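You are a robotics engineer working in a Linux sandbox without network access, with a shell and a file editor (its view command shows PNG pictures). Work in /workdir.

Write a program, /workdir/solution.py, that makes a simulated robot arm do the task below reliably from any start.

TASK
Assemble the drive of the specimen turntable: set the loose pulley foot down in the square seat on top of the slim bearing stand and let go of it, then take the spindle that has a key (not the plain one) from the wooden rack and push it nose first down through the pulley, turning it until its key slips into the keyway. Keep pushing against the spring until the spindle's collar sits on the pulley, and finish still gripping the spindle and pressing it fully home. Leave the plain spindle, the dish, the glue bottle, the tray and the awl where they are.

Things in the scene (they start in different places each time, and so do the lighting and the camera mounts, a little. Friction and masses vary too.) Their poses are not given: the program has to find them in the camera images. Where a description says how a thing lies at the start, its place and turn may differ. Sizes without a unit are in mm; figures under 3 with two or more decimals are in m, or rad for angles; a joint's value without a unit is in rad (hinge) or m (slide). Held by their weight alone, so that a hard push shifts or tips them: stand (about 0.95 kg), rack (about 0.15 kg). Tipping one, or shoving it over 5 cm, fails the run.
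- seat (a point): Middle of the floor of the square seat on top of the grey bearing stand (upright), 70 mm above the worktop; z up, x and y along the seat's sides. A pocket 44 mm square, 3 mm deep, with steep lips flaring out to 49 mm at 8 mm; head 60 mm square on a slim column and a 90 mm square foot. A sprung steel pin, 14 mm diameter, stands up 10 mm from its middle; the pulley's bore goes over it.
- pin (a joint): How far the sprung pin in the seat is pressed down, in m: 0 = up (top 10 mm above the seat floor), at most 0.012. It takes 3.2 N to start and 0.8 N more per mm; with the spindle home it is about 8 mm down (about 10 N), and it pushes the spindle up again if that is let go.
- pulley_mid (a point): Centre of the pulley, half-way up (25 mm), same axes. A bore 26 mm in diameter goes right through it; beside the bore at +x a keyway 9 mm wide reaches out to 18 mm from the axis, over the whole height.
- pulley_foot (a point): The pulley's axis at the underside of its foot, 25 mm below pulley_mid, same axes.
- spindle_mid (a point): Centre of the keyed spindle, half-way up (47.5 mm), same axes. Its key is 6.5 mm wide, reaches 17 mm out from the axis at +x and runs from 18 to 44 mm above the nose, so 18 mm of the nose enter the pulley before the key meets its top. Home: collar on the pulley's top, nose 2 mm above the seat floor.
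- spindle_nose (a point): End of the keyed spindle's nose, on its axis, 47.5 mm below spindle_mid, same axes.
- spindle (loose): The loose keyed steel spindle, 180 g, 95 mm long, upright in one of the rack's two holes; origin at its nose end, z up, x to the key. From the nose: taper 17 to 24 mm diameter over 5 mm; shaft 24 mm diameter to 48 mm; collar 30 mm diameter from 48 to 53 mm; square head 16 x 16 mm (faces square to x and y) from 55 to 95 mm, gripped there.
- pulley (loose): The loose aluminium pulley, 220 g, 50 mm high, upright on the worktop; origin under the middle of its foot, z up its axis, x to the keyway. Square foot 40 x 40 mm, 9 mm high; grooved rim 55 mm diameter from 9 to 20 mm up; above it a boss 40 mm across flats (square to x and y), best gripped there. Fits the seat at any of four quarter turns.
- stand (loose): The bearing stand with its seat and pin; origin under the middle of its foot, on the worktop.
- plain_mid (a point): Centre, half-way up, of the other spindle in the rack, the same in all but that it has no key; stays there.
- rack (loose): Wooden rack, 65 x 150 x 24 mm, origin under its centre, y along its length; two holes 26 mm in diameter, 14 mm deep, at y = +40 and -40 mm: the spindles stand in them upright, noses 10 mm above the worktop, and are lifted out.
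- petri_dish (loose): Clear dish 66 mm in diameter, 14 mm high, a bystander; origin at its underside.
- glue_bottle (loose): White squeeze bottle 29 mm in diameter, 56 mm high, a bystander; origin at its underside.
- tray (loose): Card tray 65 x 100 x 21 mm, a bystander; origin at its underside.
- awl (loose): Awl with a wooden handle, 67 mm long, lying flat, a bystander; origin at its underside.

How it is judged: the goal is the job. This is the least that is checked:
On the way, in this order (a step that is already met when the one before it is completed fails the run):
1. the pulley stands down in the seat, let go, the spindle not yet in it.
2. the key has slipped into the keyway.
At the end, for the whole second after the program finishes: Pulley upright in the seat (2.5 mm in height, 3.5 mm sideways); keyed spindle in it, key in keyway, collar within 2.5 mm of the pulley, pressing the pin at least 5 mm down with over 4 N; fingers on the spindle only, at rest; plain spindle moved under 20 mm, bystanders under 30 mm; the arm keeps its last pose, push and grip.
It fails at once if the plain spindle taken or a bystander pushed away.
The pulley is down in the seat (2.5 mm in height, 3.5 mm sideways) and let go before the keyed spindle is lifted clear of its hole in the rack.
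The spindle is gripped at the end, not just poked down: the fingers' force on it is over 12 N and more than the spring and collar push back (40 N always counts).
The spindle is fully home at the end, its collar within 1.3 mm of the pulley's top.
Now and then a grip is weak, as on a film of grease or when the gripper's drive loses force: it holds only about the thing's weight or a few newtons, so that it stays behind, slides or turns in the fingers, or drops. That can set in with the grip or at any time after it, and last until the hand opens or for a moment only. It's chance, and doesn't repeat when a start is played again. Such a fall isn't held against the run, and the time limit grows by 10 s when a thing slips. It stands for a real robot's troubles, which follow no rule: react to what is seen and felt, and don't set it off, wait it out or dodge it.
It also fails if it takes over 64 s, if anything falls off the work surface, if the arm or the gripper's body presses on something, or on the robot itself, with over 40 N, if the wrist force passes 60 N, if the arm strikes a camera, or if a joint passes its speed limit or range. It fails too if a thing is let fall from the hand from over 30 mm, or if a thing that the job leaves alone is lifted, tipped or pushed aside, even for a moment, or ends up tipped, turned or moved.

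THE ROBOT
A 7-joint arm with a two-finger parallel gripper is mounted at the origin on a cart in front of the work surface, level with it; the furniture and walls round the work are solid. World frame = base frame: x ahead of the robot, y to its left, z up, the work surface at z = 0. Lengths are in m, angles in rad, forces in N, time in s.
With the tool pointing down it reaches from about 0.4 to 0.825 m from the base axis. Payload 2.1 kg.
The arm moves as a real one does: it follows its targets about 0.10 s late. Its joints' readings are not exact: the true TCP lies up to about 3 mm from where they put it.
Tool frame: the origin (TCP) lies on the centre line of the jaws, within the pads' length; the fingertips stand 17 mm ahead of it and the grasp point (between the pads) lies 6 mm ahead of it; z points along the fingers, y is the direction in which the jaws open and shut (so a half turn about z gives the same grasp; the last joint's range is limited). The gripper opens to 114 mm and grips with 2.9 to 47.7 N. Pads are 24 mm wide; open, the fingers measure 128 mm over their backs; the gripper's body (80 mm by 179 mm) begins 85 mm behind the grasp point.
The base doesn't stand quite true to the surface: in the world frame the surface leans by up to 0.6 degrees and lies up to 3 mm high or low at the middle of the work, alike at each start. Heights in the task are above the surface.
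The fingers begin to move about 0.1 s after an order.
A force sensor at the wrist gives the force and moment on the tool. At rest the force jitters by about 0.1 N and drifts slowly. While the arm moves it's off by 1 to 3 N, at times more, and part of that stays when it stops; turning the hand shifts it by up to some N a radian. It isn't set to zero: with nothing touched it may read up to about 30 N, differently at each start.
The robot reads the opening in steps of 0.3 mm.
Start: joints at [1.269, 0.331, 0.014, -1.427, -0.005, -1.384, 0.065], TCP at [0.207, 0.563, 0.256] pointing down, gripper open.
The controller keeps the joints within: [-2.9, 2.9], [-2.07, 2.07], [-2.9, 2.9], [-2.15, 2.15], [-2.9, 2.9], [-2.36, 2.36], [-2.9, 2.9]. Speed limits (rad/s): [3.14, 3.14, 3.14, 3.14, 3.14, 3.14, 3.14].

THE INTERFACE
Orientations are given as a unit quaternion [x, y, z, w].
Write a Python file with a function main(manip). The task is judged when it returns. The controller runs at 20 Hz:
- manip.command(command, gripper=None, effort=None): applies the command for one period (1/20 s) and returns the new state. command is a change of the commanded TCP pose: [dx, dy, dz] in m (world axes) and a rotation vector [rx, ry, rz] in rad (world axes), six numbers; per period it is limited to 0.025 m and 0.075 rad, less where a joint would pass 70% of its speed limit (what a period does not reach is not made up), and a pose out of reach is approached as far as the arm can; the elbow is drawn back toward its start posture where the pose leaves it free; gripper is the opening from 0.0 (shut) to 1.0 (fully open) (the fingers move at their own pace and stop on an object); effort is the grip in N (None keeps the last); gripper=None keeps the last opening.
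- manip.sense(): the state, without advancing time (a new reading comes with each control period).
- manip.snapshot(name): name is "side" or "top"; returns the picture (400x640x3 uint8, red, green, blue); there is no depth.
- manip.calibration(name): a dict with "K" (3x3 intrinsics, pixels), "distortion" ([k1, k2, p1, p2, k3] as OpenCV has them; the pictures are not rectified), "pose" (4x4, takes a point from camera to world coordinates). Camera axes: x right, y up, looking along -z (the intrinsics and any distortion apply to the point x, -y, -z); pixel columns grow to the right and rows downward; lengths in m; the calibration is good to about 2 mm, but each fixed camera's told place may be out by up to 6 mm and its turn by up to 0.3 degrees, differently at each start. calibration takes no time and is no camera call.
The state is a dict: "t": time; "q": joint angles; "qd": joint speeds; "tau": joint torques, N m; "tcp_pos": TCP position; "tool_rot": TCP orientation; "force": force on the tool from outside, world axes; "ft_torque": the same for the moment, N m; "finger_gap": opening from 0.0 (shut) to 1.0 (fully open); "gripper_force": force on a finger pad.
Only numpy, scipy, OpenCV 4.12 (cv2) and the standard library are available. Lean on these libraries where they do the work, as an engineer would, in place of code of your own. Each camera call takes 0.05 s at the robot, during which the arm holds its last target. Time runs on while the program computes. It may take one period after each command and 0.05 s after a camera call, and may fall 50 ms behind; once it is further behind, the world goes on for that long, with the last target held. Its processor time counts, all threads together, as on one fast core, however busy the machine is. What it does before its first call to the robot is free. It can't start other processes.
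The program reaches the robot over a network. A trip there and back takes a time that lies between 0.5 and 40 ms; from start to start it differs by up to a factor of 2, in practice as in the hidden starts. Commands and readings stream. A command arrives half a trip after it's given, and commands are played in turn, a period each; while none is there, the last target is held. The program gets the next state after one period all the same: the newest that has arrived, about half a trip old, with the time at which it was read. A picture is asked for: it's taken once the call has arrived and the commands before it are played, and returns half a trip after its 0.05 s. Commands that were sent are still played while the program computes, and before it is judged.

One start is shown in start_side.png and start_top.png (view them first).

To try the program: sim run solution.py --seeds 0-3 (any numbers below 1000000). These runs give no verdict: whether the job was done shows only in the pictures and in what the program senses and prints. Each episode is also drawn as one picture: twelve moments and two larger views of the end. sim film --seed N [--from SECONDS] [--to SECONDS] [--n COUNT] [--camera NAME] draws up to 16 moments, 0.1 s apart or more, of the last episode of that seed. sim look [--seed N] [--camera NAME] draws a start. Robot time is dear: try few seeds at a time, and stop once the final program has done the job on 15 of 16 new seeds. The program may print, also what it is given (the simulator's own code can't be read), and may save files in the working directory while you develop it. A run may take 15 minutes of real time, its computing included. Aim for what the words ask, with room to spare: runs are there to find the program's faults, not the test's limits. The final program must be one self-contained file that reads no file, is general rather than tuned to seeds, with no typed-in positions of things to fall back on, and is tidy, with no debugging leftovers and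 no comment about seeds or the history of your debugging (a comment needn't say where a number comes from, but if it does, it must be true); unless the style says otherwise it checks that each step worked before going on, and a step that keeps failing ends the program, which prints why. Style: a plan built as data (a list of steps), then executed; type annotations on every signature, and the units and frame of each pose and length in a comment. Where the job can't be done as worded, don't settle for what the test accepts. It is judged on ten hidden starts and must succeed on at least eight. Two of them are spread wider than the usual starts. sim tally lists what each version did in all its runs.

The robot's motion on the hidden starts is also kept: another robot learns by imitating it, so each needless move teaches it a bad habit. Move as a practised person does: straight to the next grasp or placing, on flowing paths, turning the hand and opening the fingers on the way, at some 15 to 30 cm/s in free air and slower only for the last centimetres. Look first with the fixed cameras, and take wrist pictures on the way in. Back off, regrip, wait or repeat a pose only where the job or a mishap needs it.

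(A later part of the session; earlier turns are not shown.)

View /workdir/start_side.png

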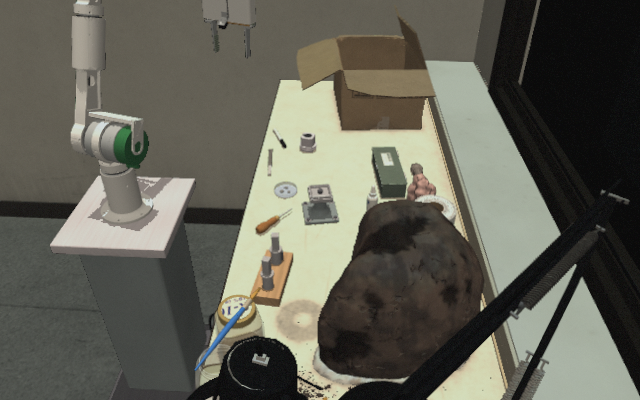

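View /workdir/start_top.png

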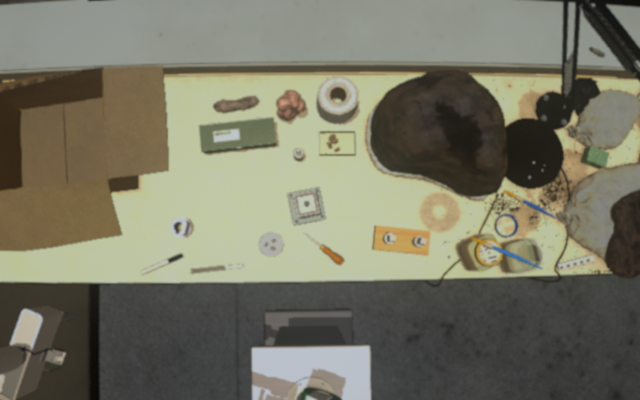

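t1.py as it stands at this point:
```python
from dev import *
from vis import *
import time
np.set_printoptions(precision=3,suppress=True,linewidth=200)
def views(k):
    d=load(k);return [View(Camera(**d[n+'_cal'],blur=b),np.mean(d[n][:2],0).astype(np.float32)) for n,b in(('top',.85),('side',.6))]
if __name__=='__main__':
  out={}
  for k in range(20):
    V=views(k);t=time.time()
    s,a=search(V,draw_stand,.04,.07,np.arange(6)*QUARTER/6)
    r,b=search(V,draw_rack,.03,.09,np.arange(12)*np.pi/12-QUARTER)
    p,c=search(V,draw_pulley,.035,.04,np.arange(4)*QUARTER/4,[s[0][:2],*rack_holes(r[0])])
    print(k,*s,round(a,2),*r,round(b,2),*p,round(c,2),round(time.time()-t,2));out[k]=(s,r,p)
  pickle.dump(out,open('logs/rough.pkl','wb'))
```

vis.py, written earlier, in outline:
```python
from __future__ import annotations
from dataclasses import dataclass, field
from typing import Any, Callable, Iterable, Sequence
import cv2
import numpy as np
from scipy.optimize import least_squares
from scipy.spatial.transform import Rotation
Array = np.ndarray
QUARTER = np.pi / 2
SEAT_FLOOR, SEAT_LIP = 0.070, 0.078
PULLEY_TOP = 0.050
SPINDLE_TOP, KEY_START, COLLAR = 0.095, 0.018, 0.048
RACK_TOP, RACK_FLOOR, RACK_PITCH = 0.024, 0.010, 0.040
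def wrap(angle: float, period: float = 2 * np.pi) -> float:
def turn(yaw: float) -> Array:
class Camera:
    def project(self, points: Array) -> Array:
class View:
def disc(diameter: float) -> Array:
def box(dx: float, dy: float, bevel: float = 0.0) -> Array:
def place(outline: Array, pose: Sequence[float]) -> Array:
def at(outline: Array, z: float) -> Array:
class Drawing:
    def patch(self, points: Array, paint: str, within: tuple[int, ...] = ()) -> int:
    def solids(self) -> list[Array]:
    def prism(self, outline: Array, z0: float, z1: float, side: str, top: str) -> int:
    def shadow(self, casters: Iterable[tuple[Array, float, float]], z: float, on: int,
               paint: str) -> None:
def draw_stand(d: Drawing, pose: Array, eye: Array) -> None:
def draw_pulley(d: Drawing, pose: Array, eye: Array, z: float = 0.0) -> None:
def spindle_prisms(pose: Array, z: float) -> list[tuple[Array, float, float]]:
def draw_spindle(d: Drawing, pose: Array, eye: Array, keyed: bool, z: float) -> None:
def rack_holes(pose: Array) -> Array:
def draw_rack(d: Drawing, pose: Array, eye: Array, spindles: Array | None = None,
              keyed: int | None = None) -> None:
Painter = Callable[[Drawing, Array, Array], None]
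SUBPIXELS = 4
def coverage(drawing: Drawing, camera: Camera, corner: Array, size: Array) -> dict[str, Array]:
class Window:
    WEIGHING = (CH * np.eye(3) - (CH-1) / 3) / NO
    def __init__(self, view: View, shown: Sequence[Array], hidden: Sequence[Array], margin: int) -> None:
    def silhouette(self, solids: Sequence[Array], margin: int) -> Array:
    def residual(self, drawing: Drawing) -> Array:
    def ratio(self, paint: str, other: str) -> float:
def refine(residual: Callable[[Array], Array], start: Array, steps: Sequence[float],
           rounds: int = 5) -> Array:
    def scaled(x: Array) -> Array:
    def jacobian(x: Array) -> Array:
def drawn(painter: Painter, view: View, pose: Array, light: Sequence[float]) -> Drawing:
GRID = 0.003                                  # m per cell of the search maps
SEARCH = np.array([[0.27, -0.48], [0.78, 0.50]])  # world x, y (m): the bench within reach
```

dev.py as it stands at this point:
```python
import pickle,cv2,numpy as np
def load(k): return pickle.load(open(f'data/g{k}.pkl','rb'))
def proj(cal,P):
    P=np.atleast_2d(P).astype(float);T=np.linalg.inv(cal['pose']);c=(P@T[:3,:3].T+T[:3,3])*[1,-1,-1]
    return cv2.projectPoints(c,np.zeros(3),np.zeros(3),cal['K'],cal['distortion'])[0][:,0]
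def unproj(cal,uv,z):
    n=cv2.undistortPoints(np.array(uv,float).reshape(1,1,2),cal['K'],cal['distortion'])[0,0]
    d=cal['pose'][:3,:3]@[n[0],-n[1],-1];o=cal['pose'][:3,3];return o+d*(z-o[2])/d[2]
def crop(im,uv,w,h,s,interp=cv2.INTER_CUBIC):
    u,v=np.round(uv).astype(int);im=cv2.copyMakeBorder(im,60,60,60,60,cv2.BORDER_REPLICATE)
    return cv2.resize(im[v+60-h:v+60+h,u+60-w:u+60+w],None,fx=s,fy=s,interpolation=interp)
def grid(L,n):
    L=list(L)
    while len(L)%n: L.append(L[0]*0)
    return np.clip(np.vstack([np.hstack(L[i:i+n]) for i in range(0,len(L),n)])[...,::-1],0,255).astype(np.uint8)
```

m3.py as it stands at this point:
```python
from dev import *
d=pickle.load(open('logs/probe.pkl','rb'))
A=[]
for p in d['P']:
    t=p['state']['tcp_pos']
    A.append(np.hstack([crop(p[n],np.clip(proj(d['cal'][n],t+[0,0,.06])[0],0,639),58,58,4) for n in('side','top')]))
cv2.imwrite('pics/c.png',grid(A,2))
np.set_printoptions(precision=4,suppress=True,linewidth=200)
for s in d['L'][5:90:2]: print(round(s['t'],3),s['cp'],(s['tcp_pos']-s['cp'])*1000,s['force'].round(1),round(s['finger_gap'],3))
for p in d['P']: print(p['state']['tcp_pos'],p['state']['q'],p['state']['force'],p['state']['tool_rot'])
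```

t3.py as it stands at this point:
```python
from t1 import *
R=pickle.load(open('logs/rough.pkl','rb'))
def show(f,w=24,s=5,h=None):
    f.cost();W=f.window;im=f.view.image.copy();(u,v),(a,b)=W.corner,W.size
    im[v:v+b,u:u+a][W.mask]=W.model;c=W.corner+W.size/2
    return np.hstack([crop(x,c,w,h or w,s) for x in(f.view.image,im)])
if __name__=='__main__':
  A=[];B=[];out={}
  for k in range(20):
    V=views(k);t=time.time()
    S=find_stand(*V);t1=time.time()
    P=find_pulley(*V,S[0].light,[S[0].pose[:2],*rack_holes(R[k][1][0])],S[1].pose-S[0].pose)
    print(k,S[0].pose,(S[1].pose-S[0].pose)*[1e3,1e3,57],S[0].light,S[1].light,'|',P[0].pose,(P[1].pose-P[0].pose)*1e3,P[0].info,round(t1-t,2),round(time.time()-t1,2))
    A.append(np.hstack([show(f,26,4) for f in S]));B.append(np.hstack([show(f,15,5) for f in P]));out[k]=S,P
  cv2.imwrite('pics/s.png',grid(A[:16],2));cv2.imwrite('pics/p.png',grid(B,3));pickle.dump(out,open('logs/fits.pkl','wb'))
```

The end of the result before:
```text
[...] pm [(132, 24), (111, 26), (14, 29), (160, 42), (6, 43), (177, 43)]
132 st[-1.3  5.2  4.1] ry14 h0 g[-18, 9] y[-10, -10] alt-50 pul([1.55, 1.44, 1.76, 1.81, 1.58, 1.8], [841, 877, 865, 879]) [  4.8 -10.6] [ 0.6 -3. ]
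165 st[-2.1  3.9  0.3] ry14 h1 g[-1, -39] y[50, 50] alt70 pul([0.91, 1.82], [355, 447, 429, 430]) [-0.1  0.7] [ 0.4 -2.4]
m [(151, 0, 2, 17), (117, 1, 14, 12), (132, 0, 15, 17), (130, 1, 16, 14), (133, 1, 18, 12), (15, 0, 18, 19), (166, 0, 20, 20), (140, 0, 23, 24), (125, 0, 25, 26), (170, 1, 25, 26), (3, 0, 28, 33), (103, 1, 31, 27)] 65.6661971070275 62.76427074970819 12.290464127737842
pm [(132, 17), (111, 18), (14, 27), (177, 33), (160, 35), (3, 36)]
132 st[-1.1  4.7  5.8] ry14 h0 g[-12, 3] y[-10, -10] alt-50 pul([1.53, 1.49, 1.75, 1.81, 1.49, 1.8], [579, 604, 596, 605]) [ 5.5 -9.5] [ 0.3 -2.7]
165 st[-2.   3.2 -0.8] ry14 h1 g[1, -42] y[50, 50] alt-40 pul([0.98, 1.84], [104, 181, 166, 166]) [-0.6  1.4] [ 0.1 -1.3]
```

```bash
cd /workdir; cat >> vis.py <<'E'


H=dict(bx=.050,by=.179,bev=.006,z0=.079,z1=.165,t0=.006,t1=.010,w=.024,ox=0.)
def hand_solids(tcp: Array, rotation: Rotation, opening: float) -> list[Array]:
    """Gripper body and fingers as convex solids in the world (m), their top outline last."""
    body = box(H['bx'], H['by'], H['bev'])+(H['ox'],0)
    solids = [np.vstack([at(body, -H['z0']), at(body, -H['z1'])]), at(body, -H['z1'])]
    for sign in (1, -1):
        solids.append(np.vstack([at(box(H['w'], t) + (0, sign * (opening + t) / 2), z)
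                                 for t, z in ((H['t0'], 0.017), (H['t1'], -0.070))]))
    return [rotation.apply(solid) + tcp for solid in solids]


def edge_shift(view: View, solids: Sequence[Array]) -> tuple[Array, float]:
    """Shift (px) that lays the solids' outlines on the picture's edges, and how well it does."""
    hulls = [cv2.convexHull(view.camera.project(solid).astype(np.float32)) for solid in solids]
    points, normals = [], []
    for index, hull in enumerate(hulls):
        for a, b in zip(hull[:, 0], np.roll(hull[:, 0], 1, axis=0)):
            length = np.linalg.norm(b - a)
            for share in (np.arange(int(length)) + 0.5) / max(int(length), 1):
                point = a + share * (b - a)
                if index < 2 or cv2.pointPolygonTest(hulls[0], tuple(map(float, point)), True) < -3:
                    points.append(point)
                    normals.append((b - a)[::-1] * (1, -1) / length)
    points, normals = np.array(points), np.array(normals)
    slopes = [cv2.Scharr(view.image, cv2.CV_32F, *order, scale=1 / 32) for order in ((1, 0), (0, 1))]
    shift = np.zeros(2)
    for span, step in ((5.0, 0.5), (0.5, 0.1)):
        axis = np.arange(-span, span + step / 2, step)
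        shifts = shift + np.stack(np.meshgrid(axis, axis), -1).reshape(-1, 2)
        where = (shifts[:, None] + points).astype(np.float32)
        across = sum(cv2.remap(slope, where, None, cv2.INTER_CUBIC if step < 0.5 else cv2.INTER_LINEAR)
                     * normals[:, i, None] for i, slope in enumerate(slopes))
        score = np.sqrt(np.linalg.norm(across, axis=2) + 2).mean(1)
        shift = shifts[score.argmax()]
    return shift, float(score.max())
E
sed -i "s/^    import os\$//; s/^    CH=float.*//; s/WEIGHING = (CH.*/WEIGHING = (2.5 * np.eye(3) - 0.5) \/ 14/" vis.py
cat > t9.py <<'E'
from t1 import *
import vis
d=pickle.load(open('logs/probe.pkl','rb'))
def run(show=False):
    tot=0;A=[]
    for p in d['P'][1:]:
        s=p['state'];row=[]
        for n in('top','side'):
            v=View(Camera(**d['cal'][n],blur=1),p[n].astype(np.float32));so=hand_solids(s['tcp_pos'],Rotation.from_quat(s['tool_rot']),s['finger_gap']*.114)
            sh,sc=edge_shift(v,so);tot+=sc;row+=[sh,round(sc,2)]
            if show:
                c=np.round(v.camera.project(s['tcp_pos']+[0,0,.08])[0]);im=crop(p[n],c,55,55,4).copy()
                for x in so: cv2.polylines(im,[cv2.convexHull(np.round((v.camera.project(x)+sh-c+55.5)*4-.5).astype(np.int32))],True,(255,0,0))
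                A.append(im)
        if show:print(row)
    if show: cv2.imwrite('pics/c.png',grid(A,4))
    return tot
for it in range(2):
  for n in vis.H:
    v0=vis.H[n];vs=v0+np.array([-4,-2,-1,0,1,2,4])*.001;c=[]
    if n in('by','w'):continue
    for v in vs: vis.H[n]=v;c.append(run())
    vis.H[n]=vs[np.argmax(c)];print(n,round(vis.H[n],4),np.round(c,1))
t=time.time();run(True);print(time.time()-t)
L=d['L'];i0=[i for i,s in enumerate(L) if s['cp'][2]<.0281][0]
for s in L[i0-8:i0+72]: print(round(s['t'],2),s['cp']*1e3,s['tcp_pos']*1e3,s['force'].round(2),s['ft_torque'].round(2))
E
python t9.py
```

View /workdir/pics/c.png

```text
bx 0.048 [75.6 75.7 74.9 73.9 72.7 71.1 68.9]
bev 0.008 [74.3 75.2 75.5 75.7 75.9 75.9 75.6]
z0 0.083 [74.7 75.2 75.4 75.9 76.3 76.6 77. ]
z1 0.167 [73.  74.1 75.7 77.  77.8 78.3 78.2]
t0 0.007 [77.5 78.  78.1 78.3 78.3 78.2 77.9]
t1 0.011 [77.7 78.1 78.2 78.3 78.3 78.3 78. ]
ox 0.002 [74.9 76.9 77.8 78.3 78.8 78.9 78.3]
bx 0.048 [76.7 78.2 78.8 78.9 78.5 77.5 74.1]
bev 0.007 [78.3 78.8 79.  78.9 78.7 78.4 77.6]
z0 0.085 [77.5 78.2 78.6 79.  79.2 79.3 78.7]
z1 0.168 [75.6 77.9 78.8 79.3 79.3 79.1 78.3]
t0 0.007 [78.8 79.2 79.3 79.3 79.2 79.  78.5]
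t1 0.011 [78.8 79.2 79.3 79.3 79.2 79.1 78.7]
ox 0.001 [78.1 79.1 79.4 79.3 79.1 78.6 77. ]
[array([-0.5, -2.7]), 5.56, array([-0.8, -4.7]), 6.56]
[array([-0.2, -2.8]), 4.75, array([-0.8, -4.3]), 6.73]
[array([-0.1, -2.2]), 5.13, array([-1. , -4.1]), 6.22]
[array([ 0.3, -1.8]), 4.5, array([-1.1, -4.3]), 6.58]
[array([ 0.6, -3. ]), 5.08, array([-1. , -4.6]), 7.2]
[array([ 1.1, -1.8]), 5.26, array([-1.1, -5.3]), 6.04]
[array([ 4.2, -3. ]), 4.56, array([-2. , -5.4]), 5.17]
0.6754605770111084
7.17 [550. 190.  60.] [552.615 190.602  64.269] [ 10.71   1.65 -12.44] [-0.09 -0.33 -0.09]
7.32 [550.    190.     58.625] [552.574 191.781  63.94 ] [ 10.73   1.31 -13.39] [-0.08 -0.32 -0.09]
7.37 [550. 190.  55.] [553.184 191.657  63.84 ] [ 10.8    1.22 -13.08] [-0.1  -0.31 -0.09]
7.42 [550.    190.     49.875] [554.221 191.636  63.102] [ 10.22   1.31 -12.53] [-0.1  -0.33 -0.09]
7.47 [550. 190.  44.] [554.659 191.403  60.316] [ 10.42   1.85 -12.6 ] [-0.1  -0.34 -0.1 ]
7.52 [550.    190.     38.125] [554.396 191.019  55.301] [ 10.95   1.23 -12.92] [-0.1  -0.33 -0.09]
7.57 [550. 190.  33.] [553.905 190.648  49.273] [ 11.09   1.63 -14.03] [-0.09 -0.33 -0.1 ]
7.62 [550.    190.     29.375] [553.388 190.296  43.28 ] [ 10.63   1.11 -14.06] [-0.1  -0.33 -0.1 ]
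7.67 [550. 190.  28.] [552.912 189.977  38.208] [  9.89   1.39 -14.61] [-0.09 -0.33 -0.1 ]
7.72 [550. 190.  28.] [552.535 189.707  34.847] [ 10.67   1.59 -14.1 ] [-0.1  -0.33 -0.09]
7.77 [550. 190.  28.] [552.483 189.549  33.373] [ 10.61   1.4  -13.52] [-0.09 -0.33 -0.09]
7.82 [550. 190.  28.] [552.709 189.492  33.021] [ 10.94   1.57 -13.33] [-0.1  -0.33 -0.11]
7.87 [550. 190.  28.] [552.879 189.437  32.785] [ 11.08   1.24 -12.98] [-0.09 -0.34 -0.09]
7.92 [550. 190.  28.] [552.777 189.368  32.501] [ 10.78   1.89 -12.9 ] [-0.09 -0.33 -0.1 ]
7.97 [550. 190.  28.] [552.686 189.329  32.207] [ 10.72   1.14 -13.19] [-0.1  -0.33 -0.1 ]
8.02 [550.  190.   27.7] [552.583 189.292  31.915] [ 10.7    0.88 -13.12] [-0.09 -0.33 -0.1 ]
8.07 [550.  190.   27.4] [552.502 189.277  31.601] [ 10.7    1.49 -13.1 ] [-0.09 -0.34 -0.1 ]
8.12 [550.  190.   27.1] [552.437 189.271  31.26 ] [ 10.69   1.4  -13.02] [-0.09 -0.33 -0.09]
8.17 [550.  190.   26.8] [552.388 189.27   30.92 ] [ 10.52   1.21 -13.07] [-0.08 -0.34 -0.09]
8.22 [550.  190.   26.5] [552.352 189.272  30.588] [ 10.52   1.25 -12.93] [-0.09 -0.34 -0.1 ]
8.27 [550.  190.   26.2] [552.325 189.273  30.262] [ 10.74   1.23 -13.12] [-0.1  -0.33 -0.09]
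8.32 [550.  190.   25.9] [552.305 189.276  29.943] [ 10.59   1.08 -12.91] [-0.09 -0.33 -0.09]
8.37 [550.  190.   25.6] [552.29  189.278  29.633] [ 10.52   0.62 -13.11] [-0.1  -0.33 -0.09]
8.42 [550.  190.   25.3] [552.282 189.281  29.33 ] [ 10.5    1.05 -12.92] [-0.09 -0.32 -0.1 ]
8.47 [550. 190.  25.] [552.28  189.294  29.147] [ 10.36   0.98 -12.96] [-0.1  -0.32 -0.1 ]
8.52 [550.  190.   24.7] [552.358 189.33   29.041] [ 10.51   1.2  -13.14] [-0.09 -0.33 -0.09]
8.57 [550.  190.   24.4] [552.415 189.355  28.926] [ 10.85   1.13 -13.16] [-0.09 -0.33 -0.09]
8.62 [550.  190.   24.1] [552.461 189.379  28.786] [ 10.61   0.63 -13.18] [-0.1  -0.33 -0.1 ]
8.67 [550.  190.   23.8] [552.497 189.398  28.618] [ 10.59   0.77 -13.31] [-0.1  -0.33 -0.1 ]
8.72 [550.  190.   23.5] [552.521 189.412  28.419] [ 10.72   0.96 -12.79] [-0.1  -0.33 -0.09]
8.77 [550.  190.   23.2] [552.542 189.423  28.2  ] [ 11.05   1.1  -13.29] [-0.1  -0.33 -0.1 ]
8.82 [550.  190.   22.9] [552.556 189.432  27.957] [ 10.55   1.29 -13.54] [-0.1  -0.32 -0.09]
8.87 [550.  190.   22.6] [552.566 189.438  27.699] [ 10.5    1.18 -13.39] [-0.1  -0.33 -0.09]
8.92 [550.  190.   22.3] [552.571 189.444  27.439] [ 10.5    1.1  -12.97] [-0.09 -0.33 -0.1 ]
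8.97 [550. 190.  22.] [552.586 189.45   27.187] [ 10.36   0.68 -12.83] [-0.1  -0.32 -0.09]
9.02 [550.  190.   21.7] [552.602 189.459  26.942] [ 10.51   0.97 -12.92] [-0.09 -0.32 -0.09]
9.07 [550.  190.   21.4] [552.62  189.464  26.698] [ 10.28   0.7  -13.2 ] [-0.11 -0.32 -0.09]
9.12 [550.  190.   21.1] [552.637 189.474  26.457] [ 10.34   0.67 -13.14] [-0.11 -0.32 -0.09]
9.17 [550.  190.   20.8] [552.654 189.484  26.221] [ 10.62   0.94 -13.18] [-0.1  -0.32 -0.09]
9.22 [550.  190.   20.5] [552.674 189.492  25.99 ] [ 10.42   0.6  -13.18] [-0.11 -0.32 -0.1 ]
9.27 [550.  190.   20.2] [552.696 189.501  25.762] [ 10.86   0.99 -12.89] [-0.09 -0.32 -0.09]
9.32 [550.  190.   19.9] [552.717 189.512  25.536] [ 10.63   0.99 -13.14] [-0.1  -0.32 -0.1 ]
9.37 [550.  190.   19.6] [552.74  189.524  25.313] [ 10.91   1.07 -13.13] [-0.09 -0.33 -0.09]
9.42 [550.  190.   19.3] [552.765 189.537  25.096] [ 10.69   1.01 -13.05] [-0.09 -0.33 -0.09]
9.47 [550. 190.  19.] [552.79  189.547  24.88 ] [ 10.7    0.79 -13.07] [-0.1  -0.33 -0.1 ]
9.52 [550.  190.   18.7] [552.816 189.56   24.669] [ 10.59   0.97 -13.39] [-0.1  -0.33 -0.09]
9.57 [550.  190.   18.4] [552.843 189.575  24.459] [ 10.82   0.89 -13.09] [-0.1  -0.32 -0.09]
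9.62 [550.  190.   18.1] [552.869 189.59   24.253] [ 10.97   0.91 -13.04] [-0.1  -0.32 -0.1 ]
9.67 [550.  190.   17.8] [552.9   189.606  24.05 ] [ 10.49   0.61 -12.96] [-0.11 -0.33 -0.09]
9.72 [550.  190.   17.5] [552.93  189.616  23.851] [ 10.4    0.72 -13.33] [-0.11 -0.32 -0.09]
9.77 [550.  190.   17.2] [552.959 189.632  23.652] [ 10.44   0.93 -13.05] [-0.11 -0.32 -0.1 ]
9.82 [550.  190.   16.9] [552.998 189.639  23.408] [ 10.87   0.84 -13.24] [-0.1  -0.33 -0.09]
9.87 [550.  190.   16.6] [552.96  189.632  22.974] [ 10.54   0.85 -13.21] [-0.1  -0.32 -0.09]
9.92 [550.  190.   16.3] [552.879 189.601  22.472] [ 10.61   1.11 -13.12] [-0.1  -0.33 -0.1 ]
9.97 [550. 190.  16.] [552.813 189.568  21.969] [  9.98   0.89 -13.39] [-0.11 -0.32 -0.1 ]
10.02 [550.  190.   15.7] [552.753 189.541  21.481] [ 10.2    1.1  -13.39] [-0.11 -0.32 -0.09]
10.07 [550.  190.   15.4] [552.704 189.515  21.022] [ 10.64   1.2  -13.29] [-0.1  -0.33 -0.09]
10.12 [550.  190.   15.1] [552.701 189.51   20.841] [ 10.83   1.22 -11.44] [-0.07 -0.28 -0.09]
10.17 [550.  190.   14.8] [552.699 189.508  20.792] [10.35  1.59 -9.6 ] [-0.04 -0.29 -0.1 ]
10.22 [550.  190.   14.5] [552.699 189.509  20.772] [10.41  1.42 -8.81] [-0.02 -0.28 -0.09]
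10.27 [550.  190.   14.2] [552.7   189.51   20.749] [10.45  1.57 -7.7 ] [-0.01 -0.27 -0.1 ]
10.32 [550.  190.   13.9] [552.7   189.51   20.729] [10.47  1.32 -6.44] [ 0.01 -0.26 -0.1 ]
10.37 [550.  190.   13.9] [552.7   189.51   20.718] [10.36  1.48 -5.68] [ 0.01 -0.26 -0.09]
10.42 [550.  190.   13.9] [552.706 189.51   20.705] [10.06  1.48 -4.7 ] [ 0.   -0.19 -0.1 ]
10.47 [550.  190.   13.9] [552.708 189.514  20.694] [10.09  1.65 -4.04] [-0.01 -0.13 -0.09]
10.52 [550.  190.   13.9] [552.713 189.516  20.685] [ 9.63  1.52 -3.49] [-0.01 -0.08 -0.09]
10.57 [550.  190.   13.9] [552.714 189.516  20.673] [ 9.28  1.27 -2.77] [-0.02 -0.02 -0.09]
10.62 [550.    190.     15.855] [552.72  189.519  20.665] [ 9.13  1.38 -1.95] [-0.02  0.03 -0.1 ]
10.67 [550.    190.     21.298] [552.714 189.519  20.711] [10.77  1.52 -4.82] [ 0.02 -0.25 -0.1 ]
10.72 [550.    190.     29.595] [552.719 189.577  21.225] [ 11.     0.87 -13.18] [-0.08 -0.35 -0.1 ]
10.77 [550.    190.     40.111] [550.231 188.447  24.752] [  9.4    0.06 -13.7 ] [-0.1  -0.33 -0.09]
10.82 [550.    190.     52.212] [546.679 186.758  32.062] [  9.48  -1.31 -14.5 ] [-0.11 -0.31 -0.09]
10.87 [550.    190.     65.265] [546.664 186.451  42.265] [  8.92  -0.49 -14.36] [-0.1  -0.33 -0.08]
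10.92 [550.    190.     78.635] [548.071 186.764  54.437] [ 12.2   -0.22 -14.09] [-0.1  -0.33 -0.09]
10.97 [550.    190.     91.688] [549.811 187.338  67.538] [ 12.26   1.79 -14.23] [-0.08 -0.42 -0.1 ]
11.02 [550.    190.    103.789] [549.92  187.405  80.861] [ 11.36   0.09 -12.46] [-0.1  -0.32 -0.1 ]
11.07 [550.    190.    114.305] [550.194 187.589  93.654] [ 11.84   1.02 -14.33] [-0.1  -0.33 -0.09]
11.12 [550.    190.    122.602] [550.424 187.836 105.394] [  9.59  -0.41 -13.48] [-0.11 -0.32 -0.09]
11.17 [550.    190.    128.045] [550.593 188.167 115.424] [  8.8    1.96 -13.46] [-0.11 -0.33 -0.09]
11.22 [550. 190. 130.] [550.683 188.61  123.109] [  9.3    2.24 -14.37] [-0.09 -0.32 -0.09]
```

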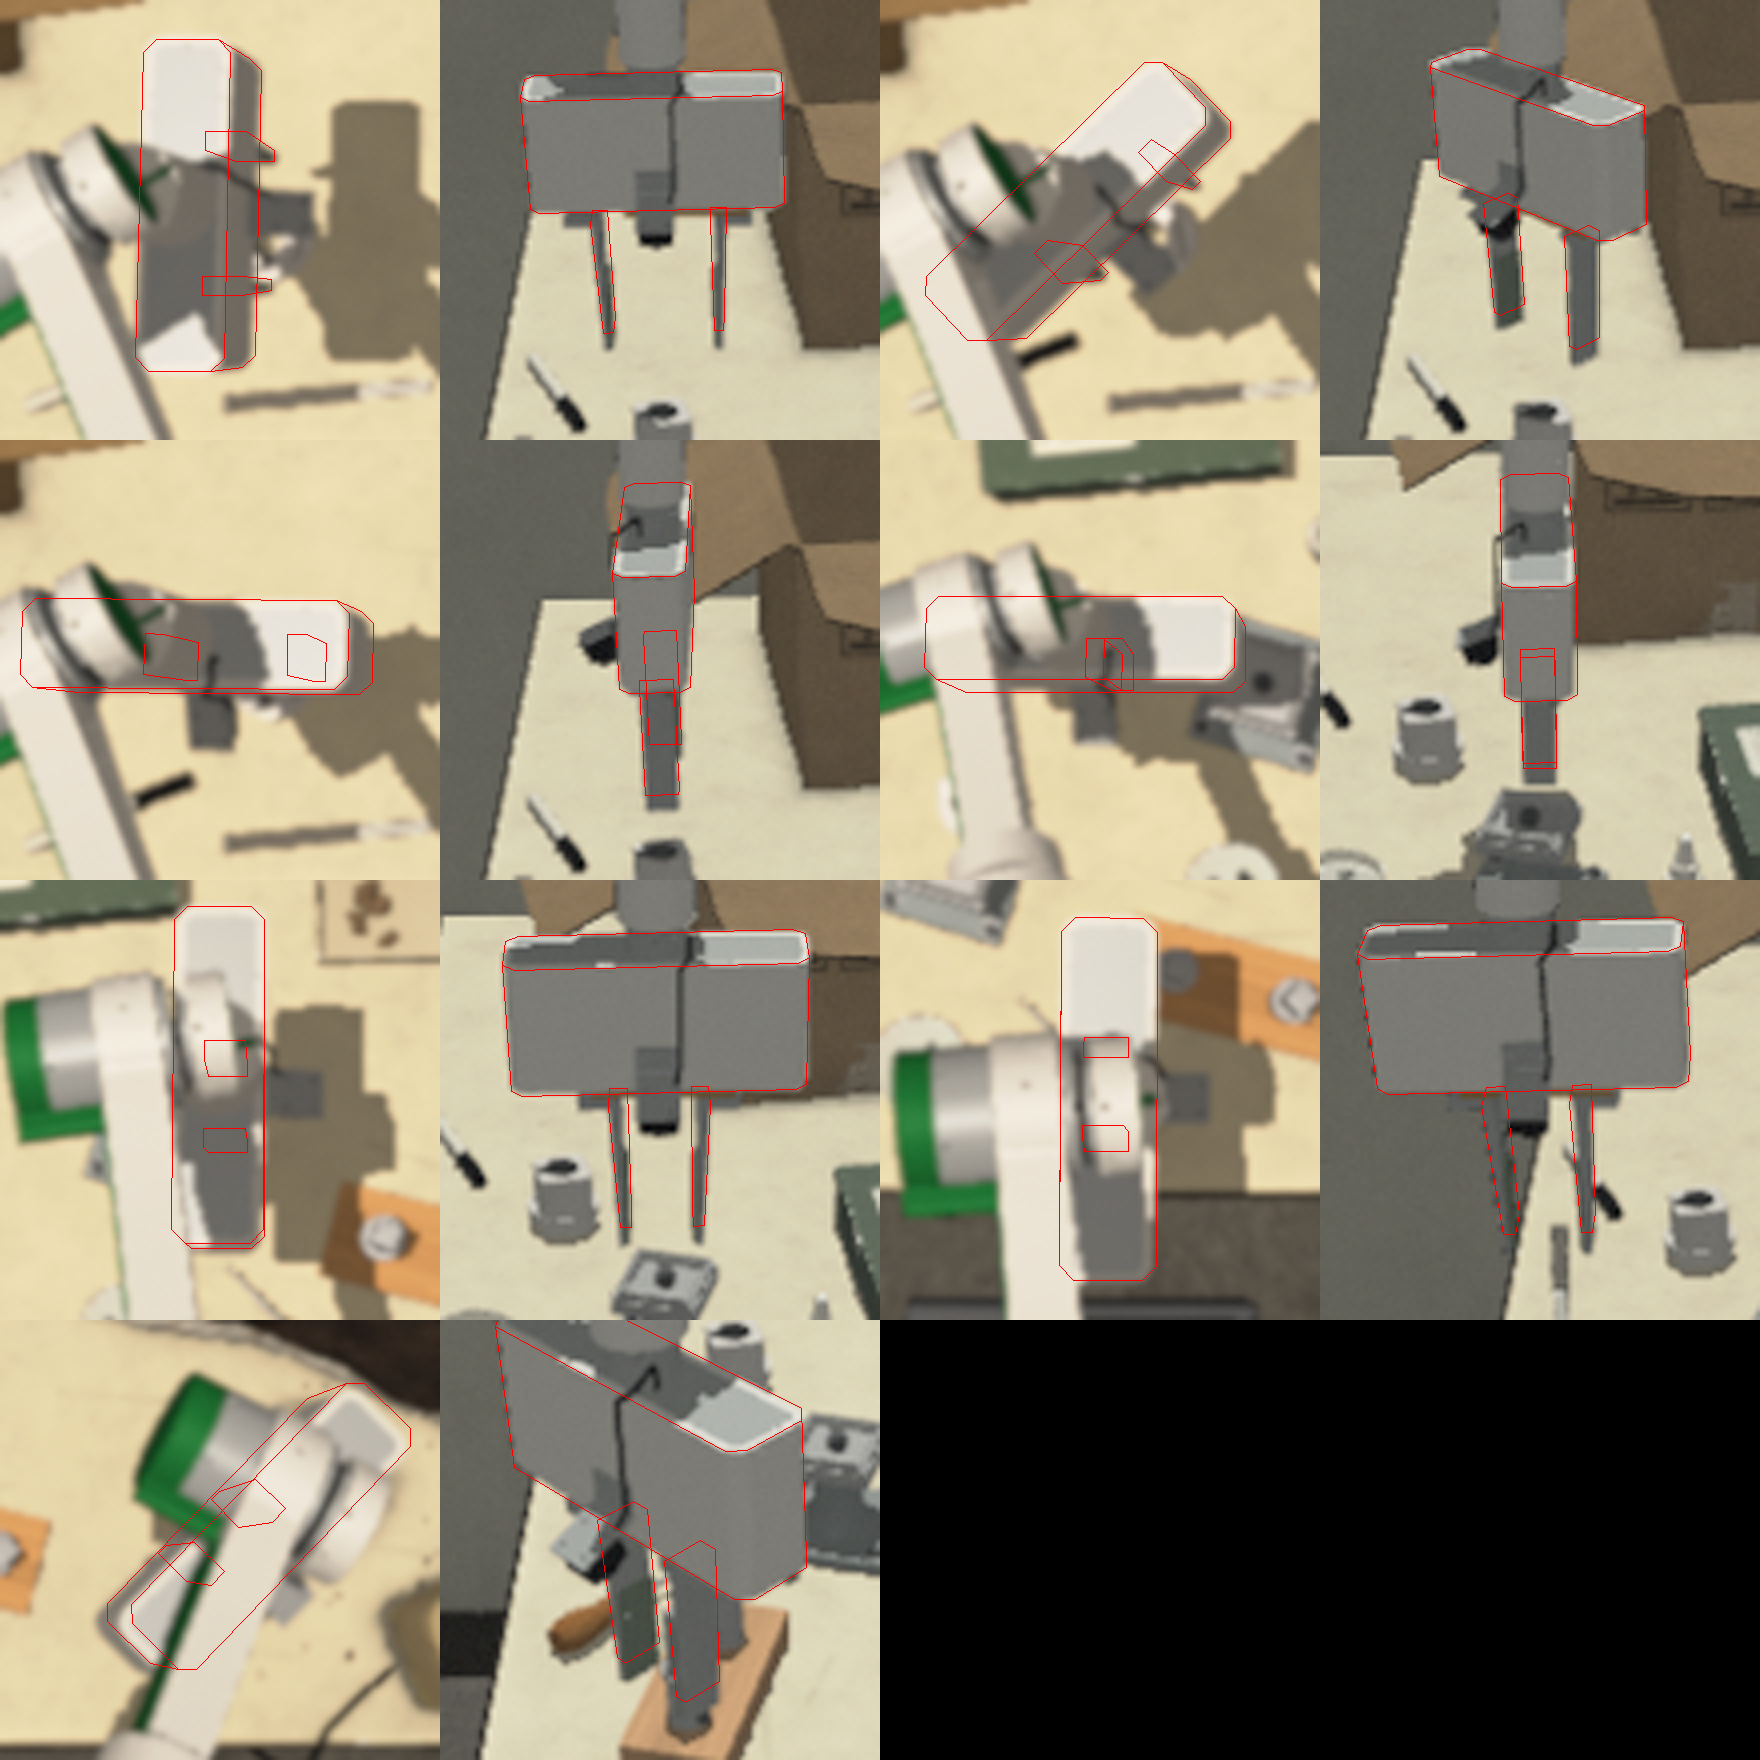

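```bash
cd /workdir; sed -i "s/^H=dict.*/H=dict(bx=.048,by=.179,bev=.007,z0=.096,z1=.179,t0=.006,t1=.011,w=.024,ox=0.)/" vis.py; sed -i '/^L=d/,$d' t9.py; python t9.py; python - <<'E'
from dev import *
d=load(0)
cv2.imwrite('pics/s.png',np.vstack([cv2.resize(d[n][0],None,fx=2.5,fy=2.5,interpolation=cv2.INTER_CUBIC) for n in('top','side')])[...,::-1])
E
```

View /workdir/pics/s.png

```text
bx 0.047 [78.9 80.1 80.5 80.4 79.6 78.4 75.1]
bev 0.007 [79.5 80.2 80.3 80.5 80.4 80.2 79.4]
z0 0.097 [79.2 80.  80.3 80.5 80.7 80.6 79.9]
z1 0.179 [78.5 80.  80.5 80.7 80.6 80.2 79.2]
t0 0.006 [80.1 80.5 80.7 80.7 80.6 80.4 79.7]
t1 0.01 [80.3 80.7 80.7 80.7 80.6 80.4 79.8]
ox 0.001 [78.3 79.8 80.3 80.7 80.8 80.7 79.8]
bx 0.047 [78.3 79.6 80.3 80.8 80.7 80.  77.1]
bev 0.007 [79.8 80.5 80.6 80.8 80.7 80.4 79.6]
z0 0.097 [79.8 80.6 80.8 80.8 80.8 80.5 79.5]
z1 0.179 [78.7 80.2 80.6 80.8 80.7 80.4 79.3]
t0 0.006 [80.  80.6 80.7 80.8 80.7 80.6 79.9]
t1 0.01 [80.2 80.7 80.8 80.8 80.8 80.6 80.2]
ox 0.001 [79.1 80.3 80.7 80.8 80.7 80.4 78.9]
[array([ 0.6, -2.4]), 5.65, array([-0.6, -0.8]), 6.64]
[array([ 0.6, -2.2]), 4.76, array([-0.7, -0.5]), 6.95]
[array([ 0.5, -1.8]), 5.07, array([-0.8, -0.2]), 6.5]
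[array([ 1. , -1.3]), 4.46, array([-1.1, -0.1]), 7.03]
[array([ 0.7, -1.8]), 5.13, array([-0.9, -0.4]), 7.23]
[array([ 0.9, -1.8]), 5.35, array([-0.7, -0.7]), 6.06]
[array([ 0.9, -0.9]), 4.64, array([-1.7, -0.4]), 5.31]
0.7342507839202881
```

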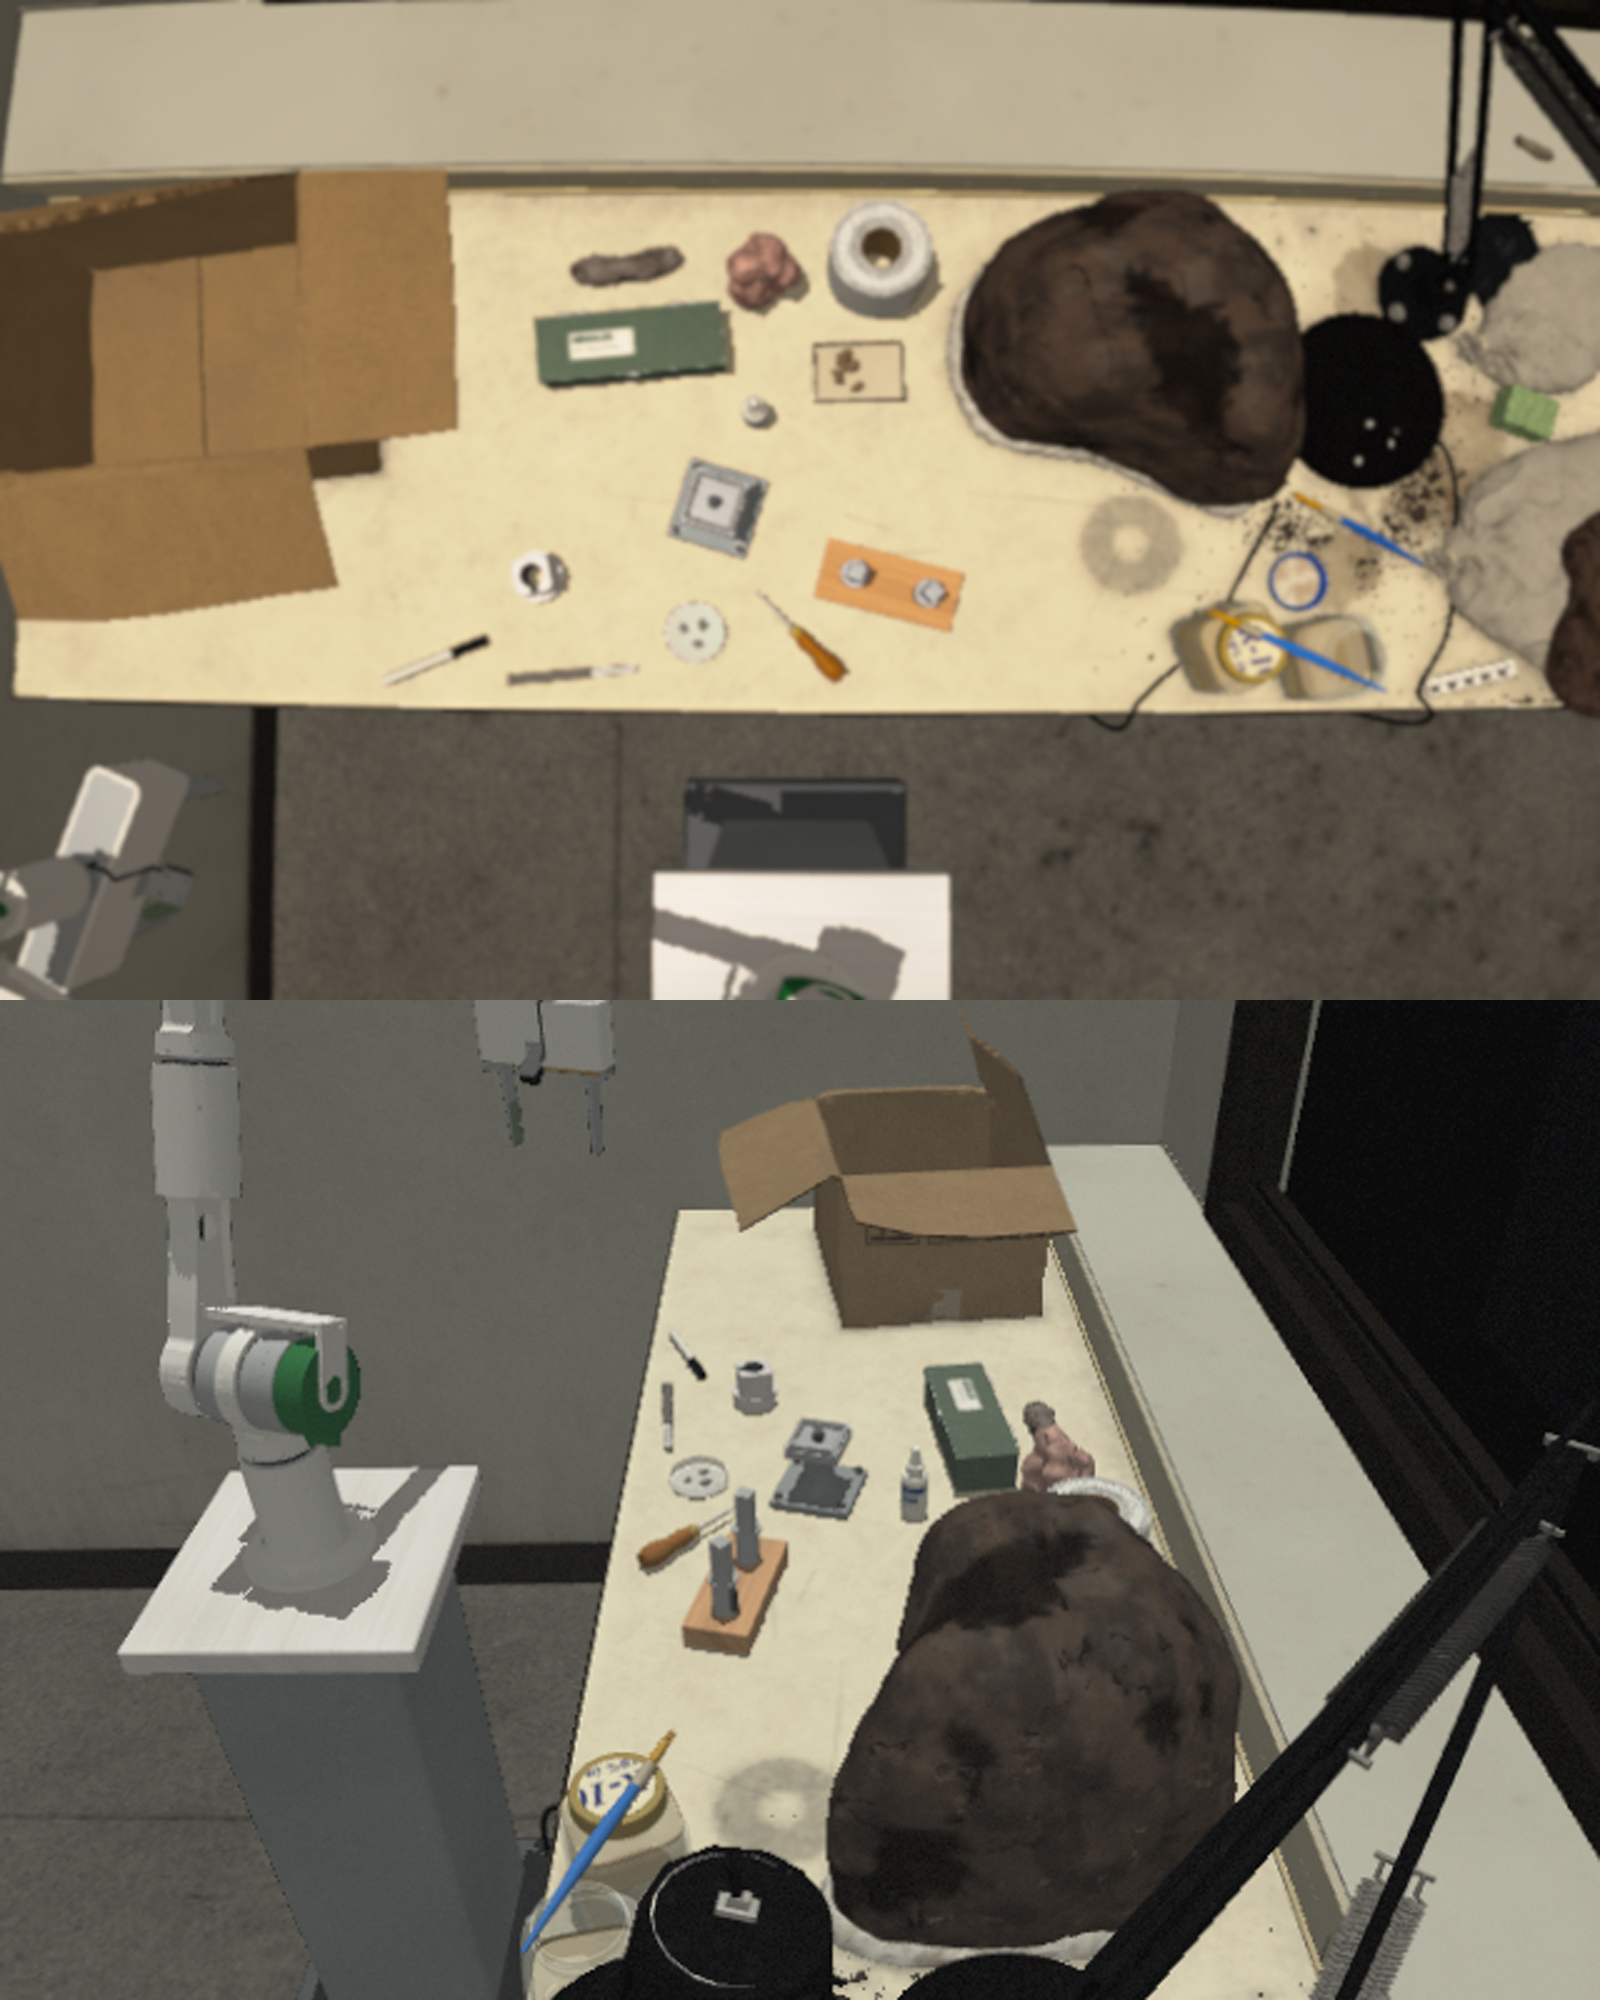

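```bash
cd /workdir; python - <<'E'
from dev import *
from scipy.optimize import least_squares
d=load(0)
for n,a,b in[('left flap',(337,585),(742,228)),('near flap',(457,428),(858,222)),('box corner',(307,450),(836,177)),('brush',(1212,612),(672,733)),('left flap far',(20,618),(720,137))]:
    r=least_squares(lambda p:np.r_[proj(d['top_cal'],p)[0]-np.array(a)/2.5,proj(d['side_cal'],p)[0]-np.array(b)/2.5],[.5,0,.1]);print(n,r.x.round(3),r.cost)
for p in[(965,400),(1010,440),(1100,455),(1200,500)]:print(unproj(d['top_cal'],np.array(p)/2.5,.1).round(3))
E
```

```text
left flap [0.453 0.458 0.161] 0.44068563936622307
near flap [0.597 0.326 0.223] 1.2301120650717916
box corner [0.576 0.47  0.223] 1.8155020430841091
brush [ 0.43  -0.406  0.138] 0.01988197012321564
left flap far [0.413 0.79  0.165] 3.465434320200395
[ 0.65  -0.166  0.1  ]
[ 0.609 -0.212  0.1  ]
[ 0.593 -0.305  0.1  ]
[ 0.547 -0.409  0.1  ]
```

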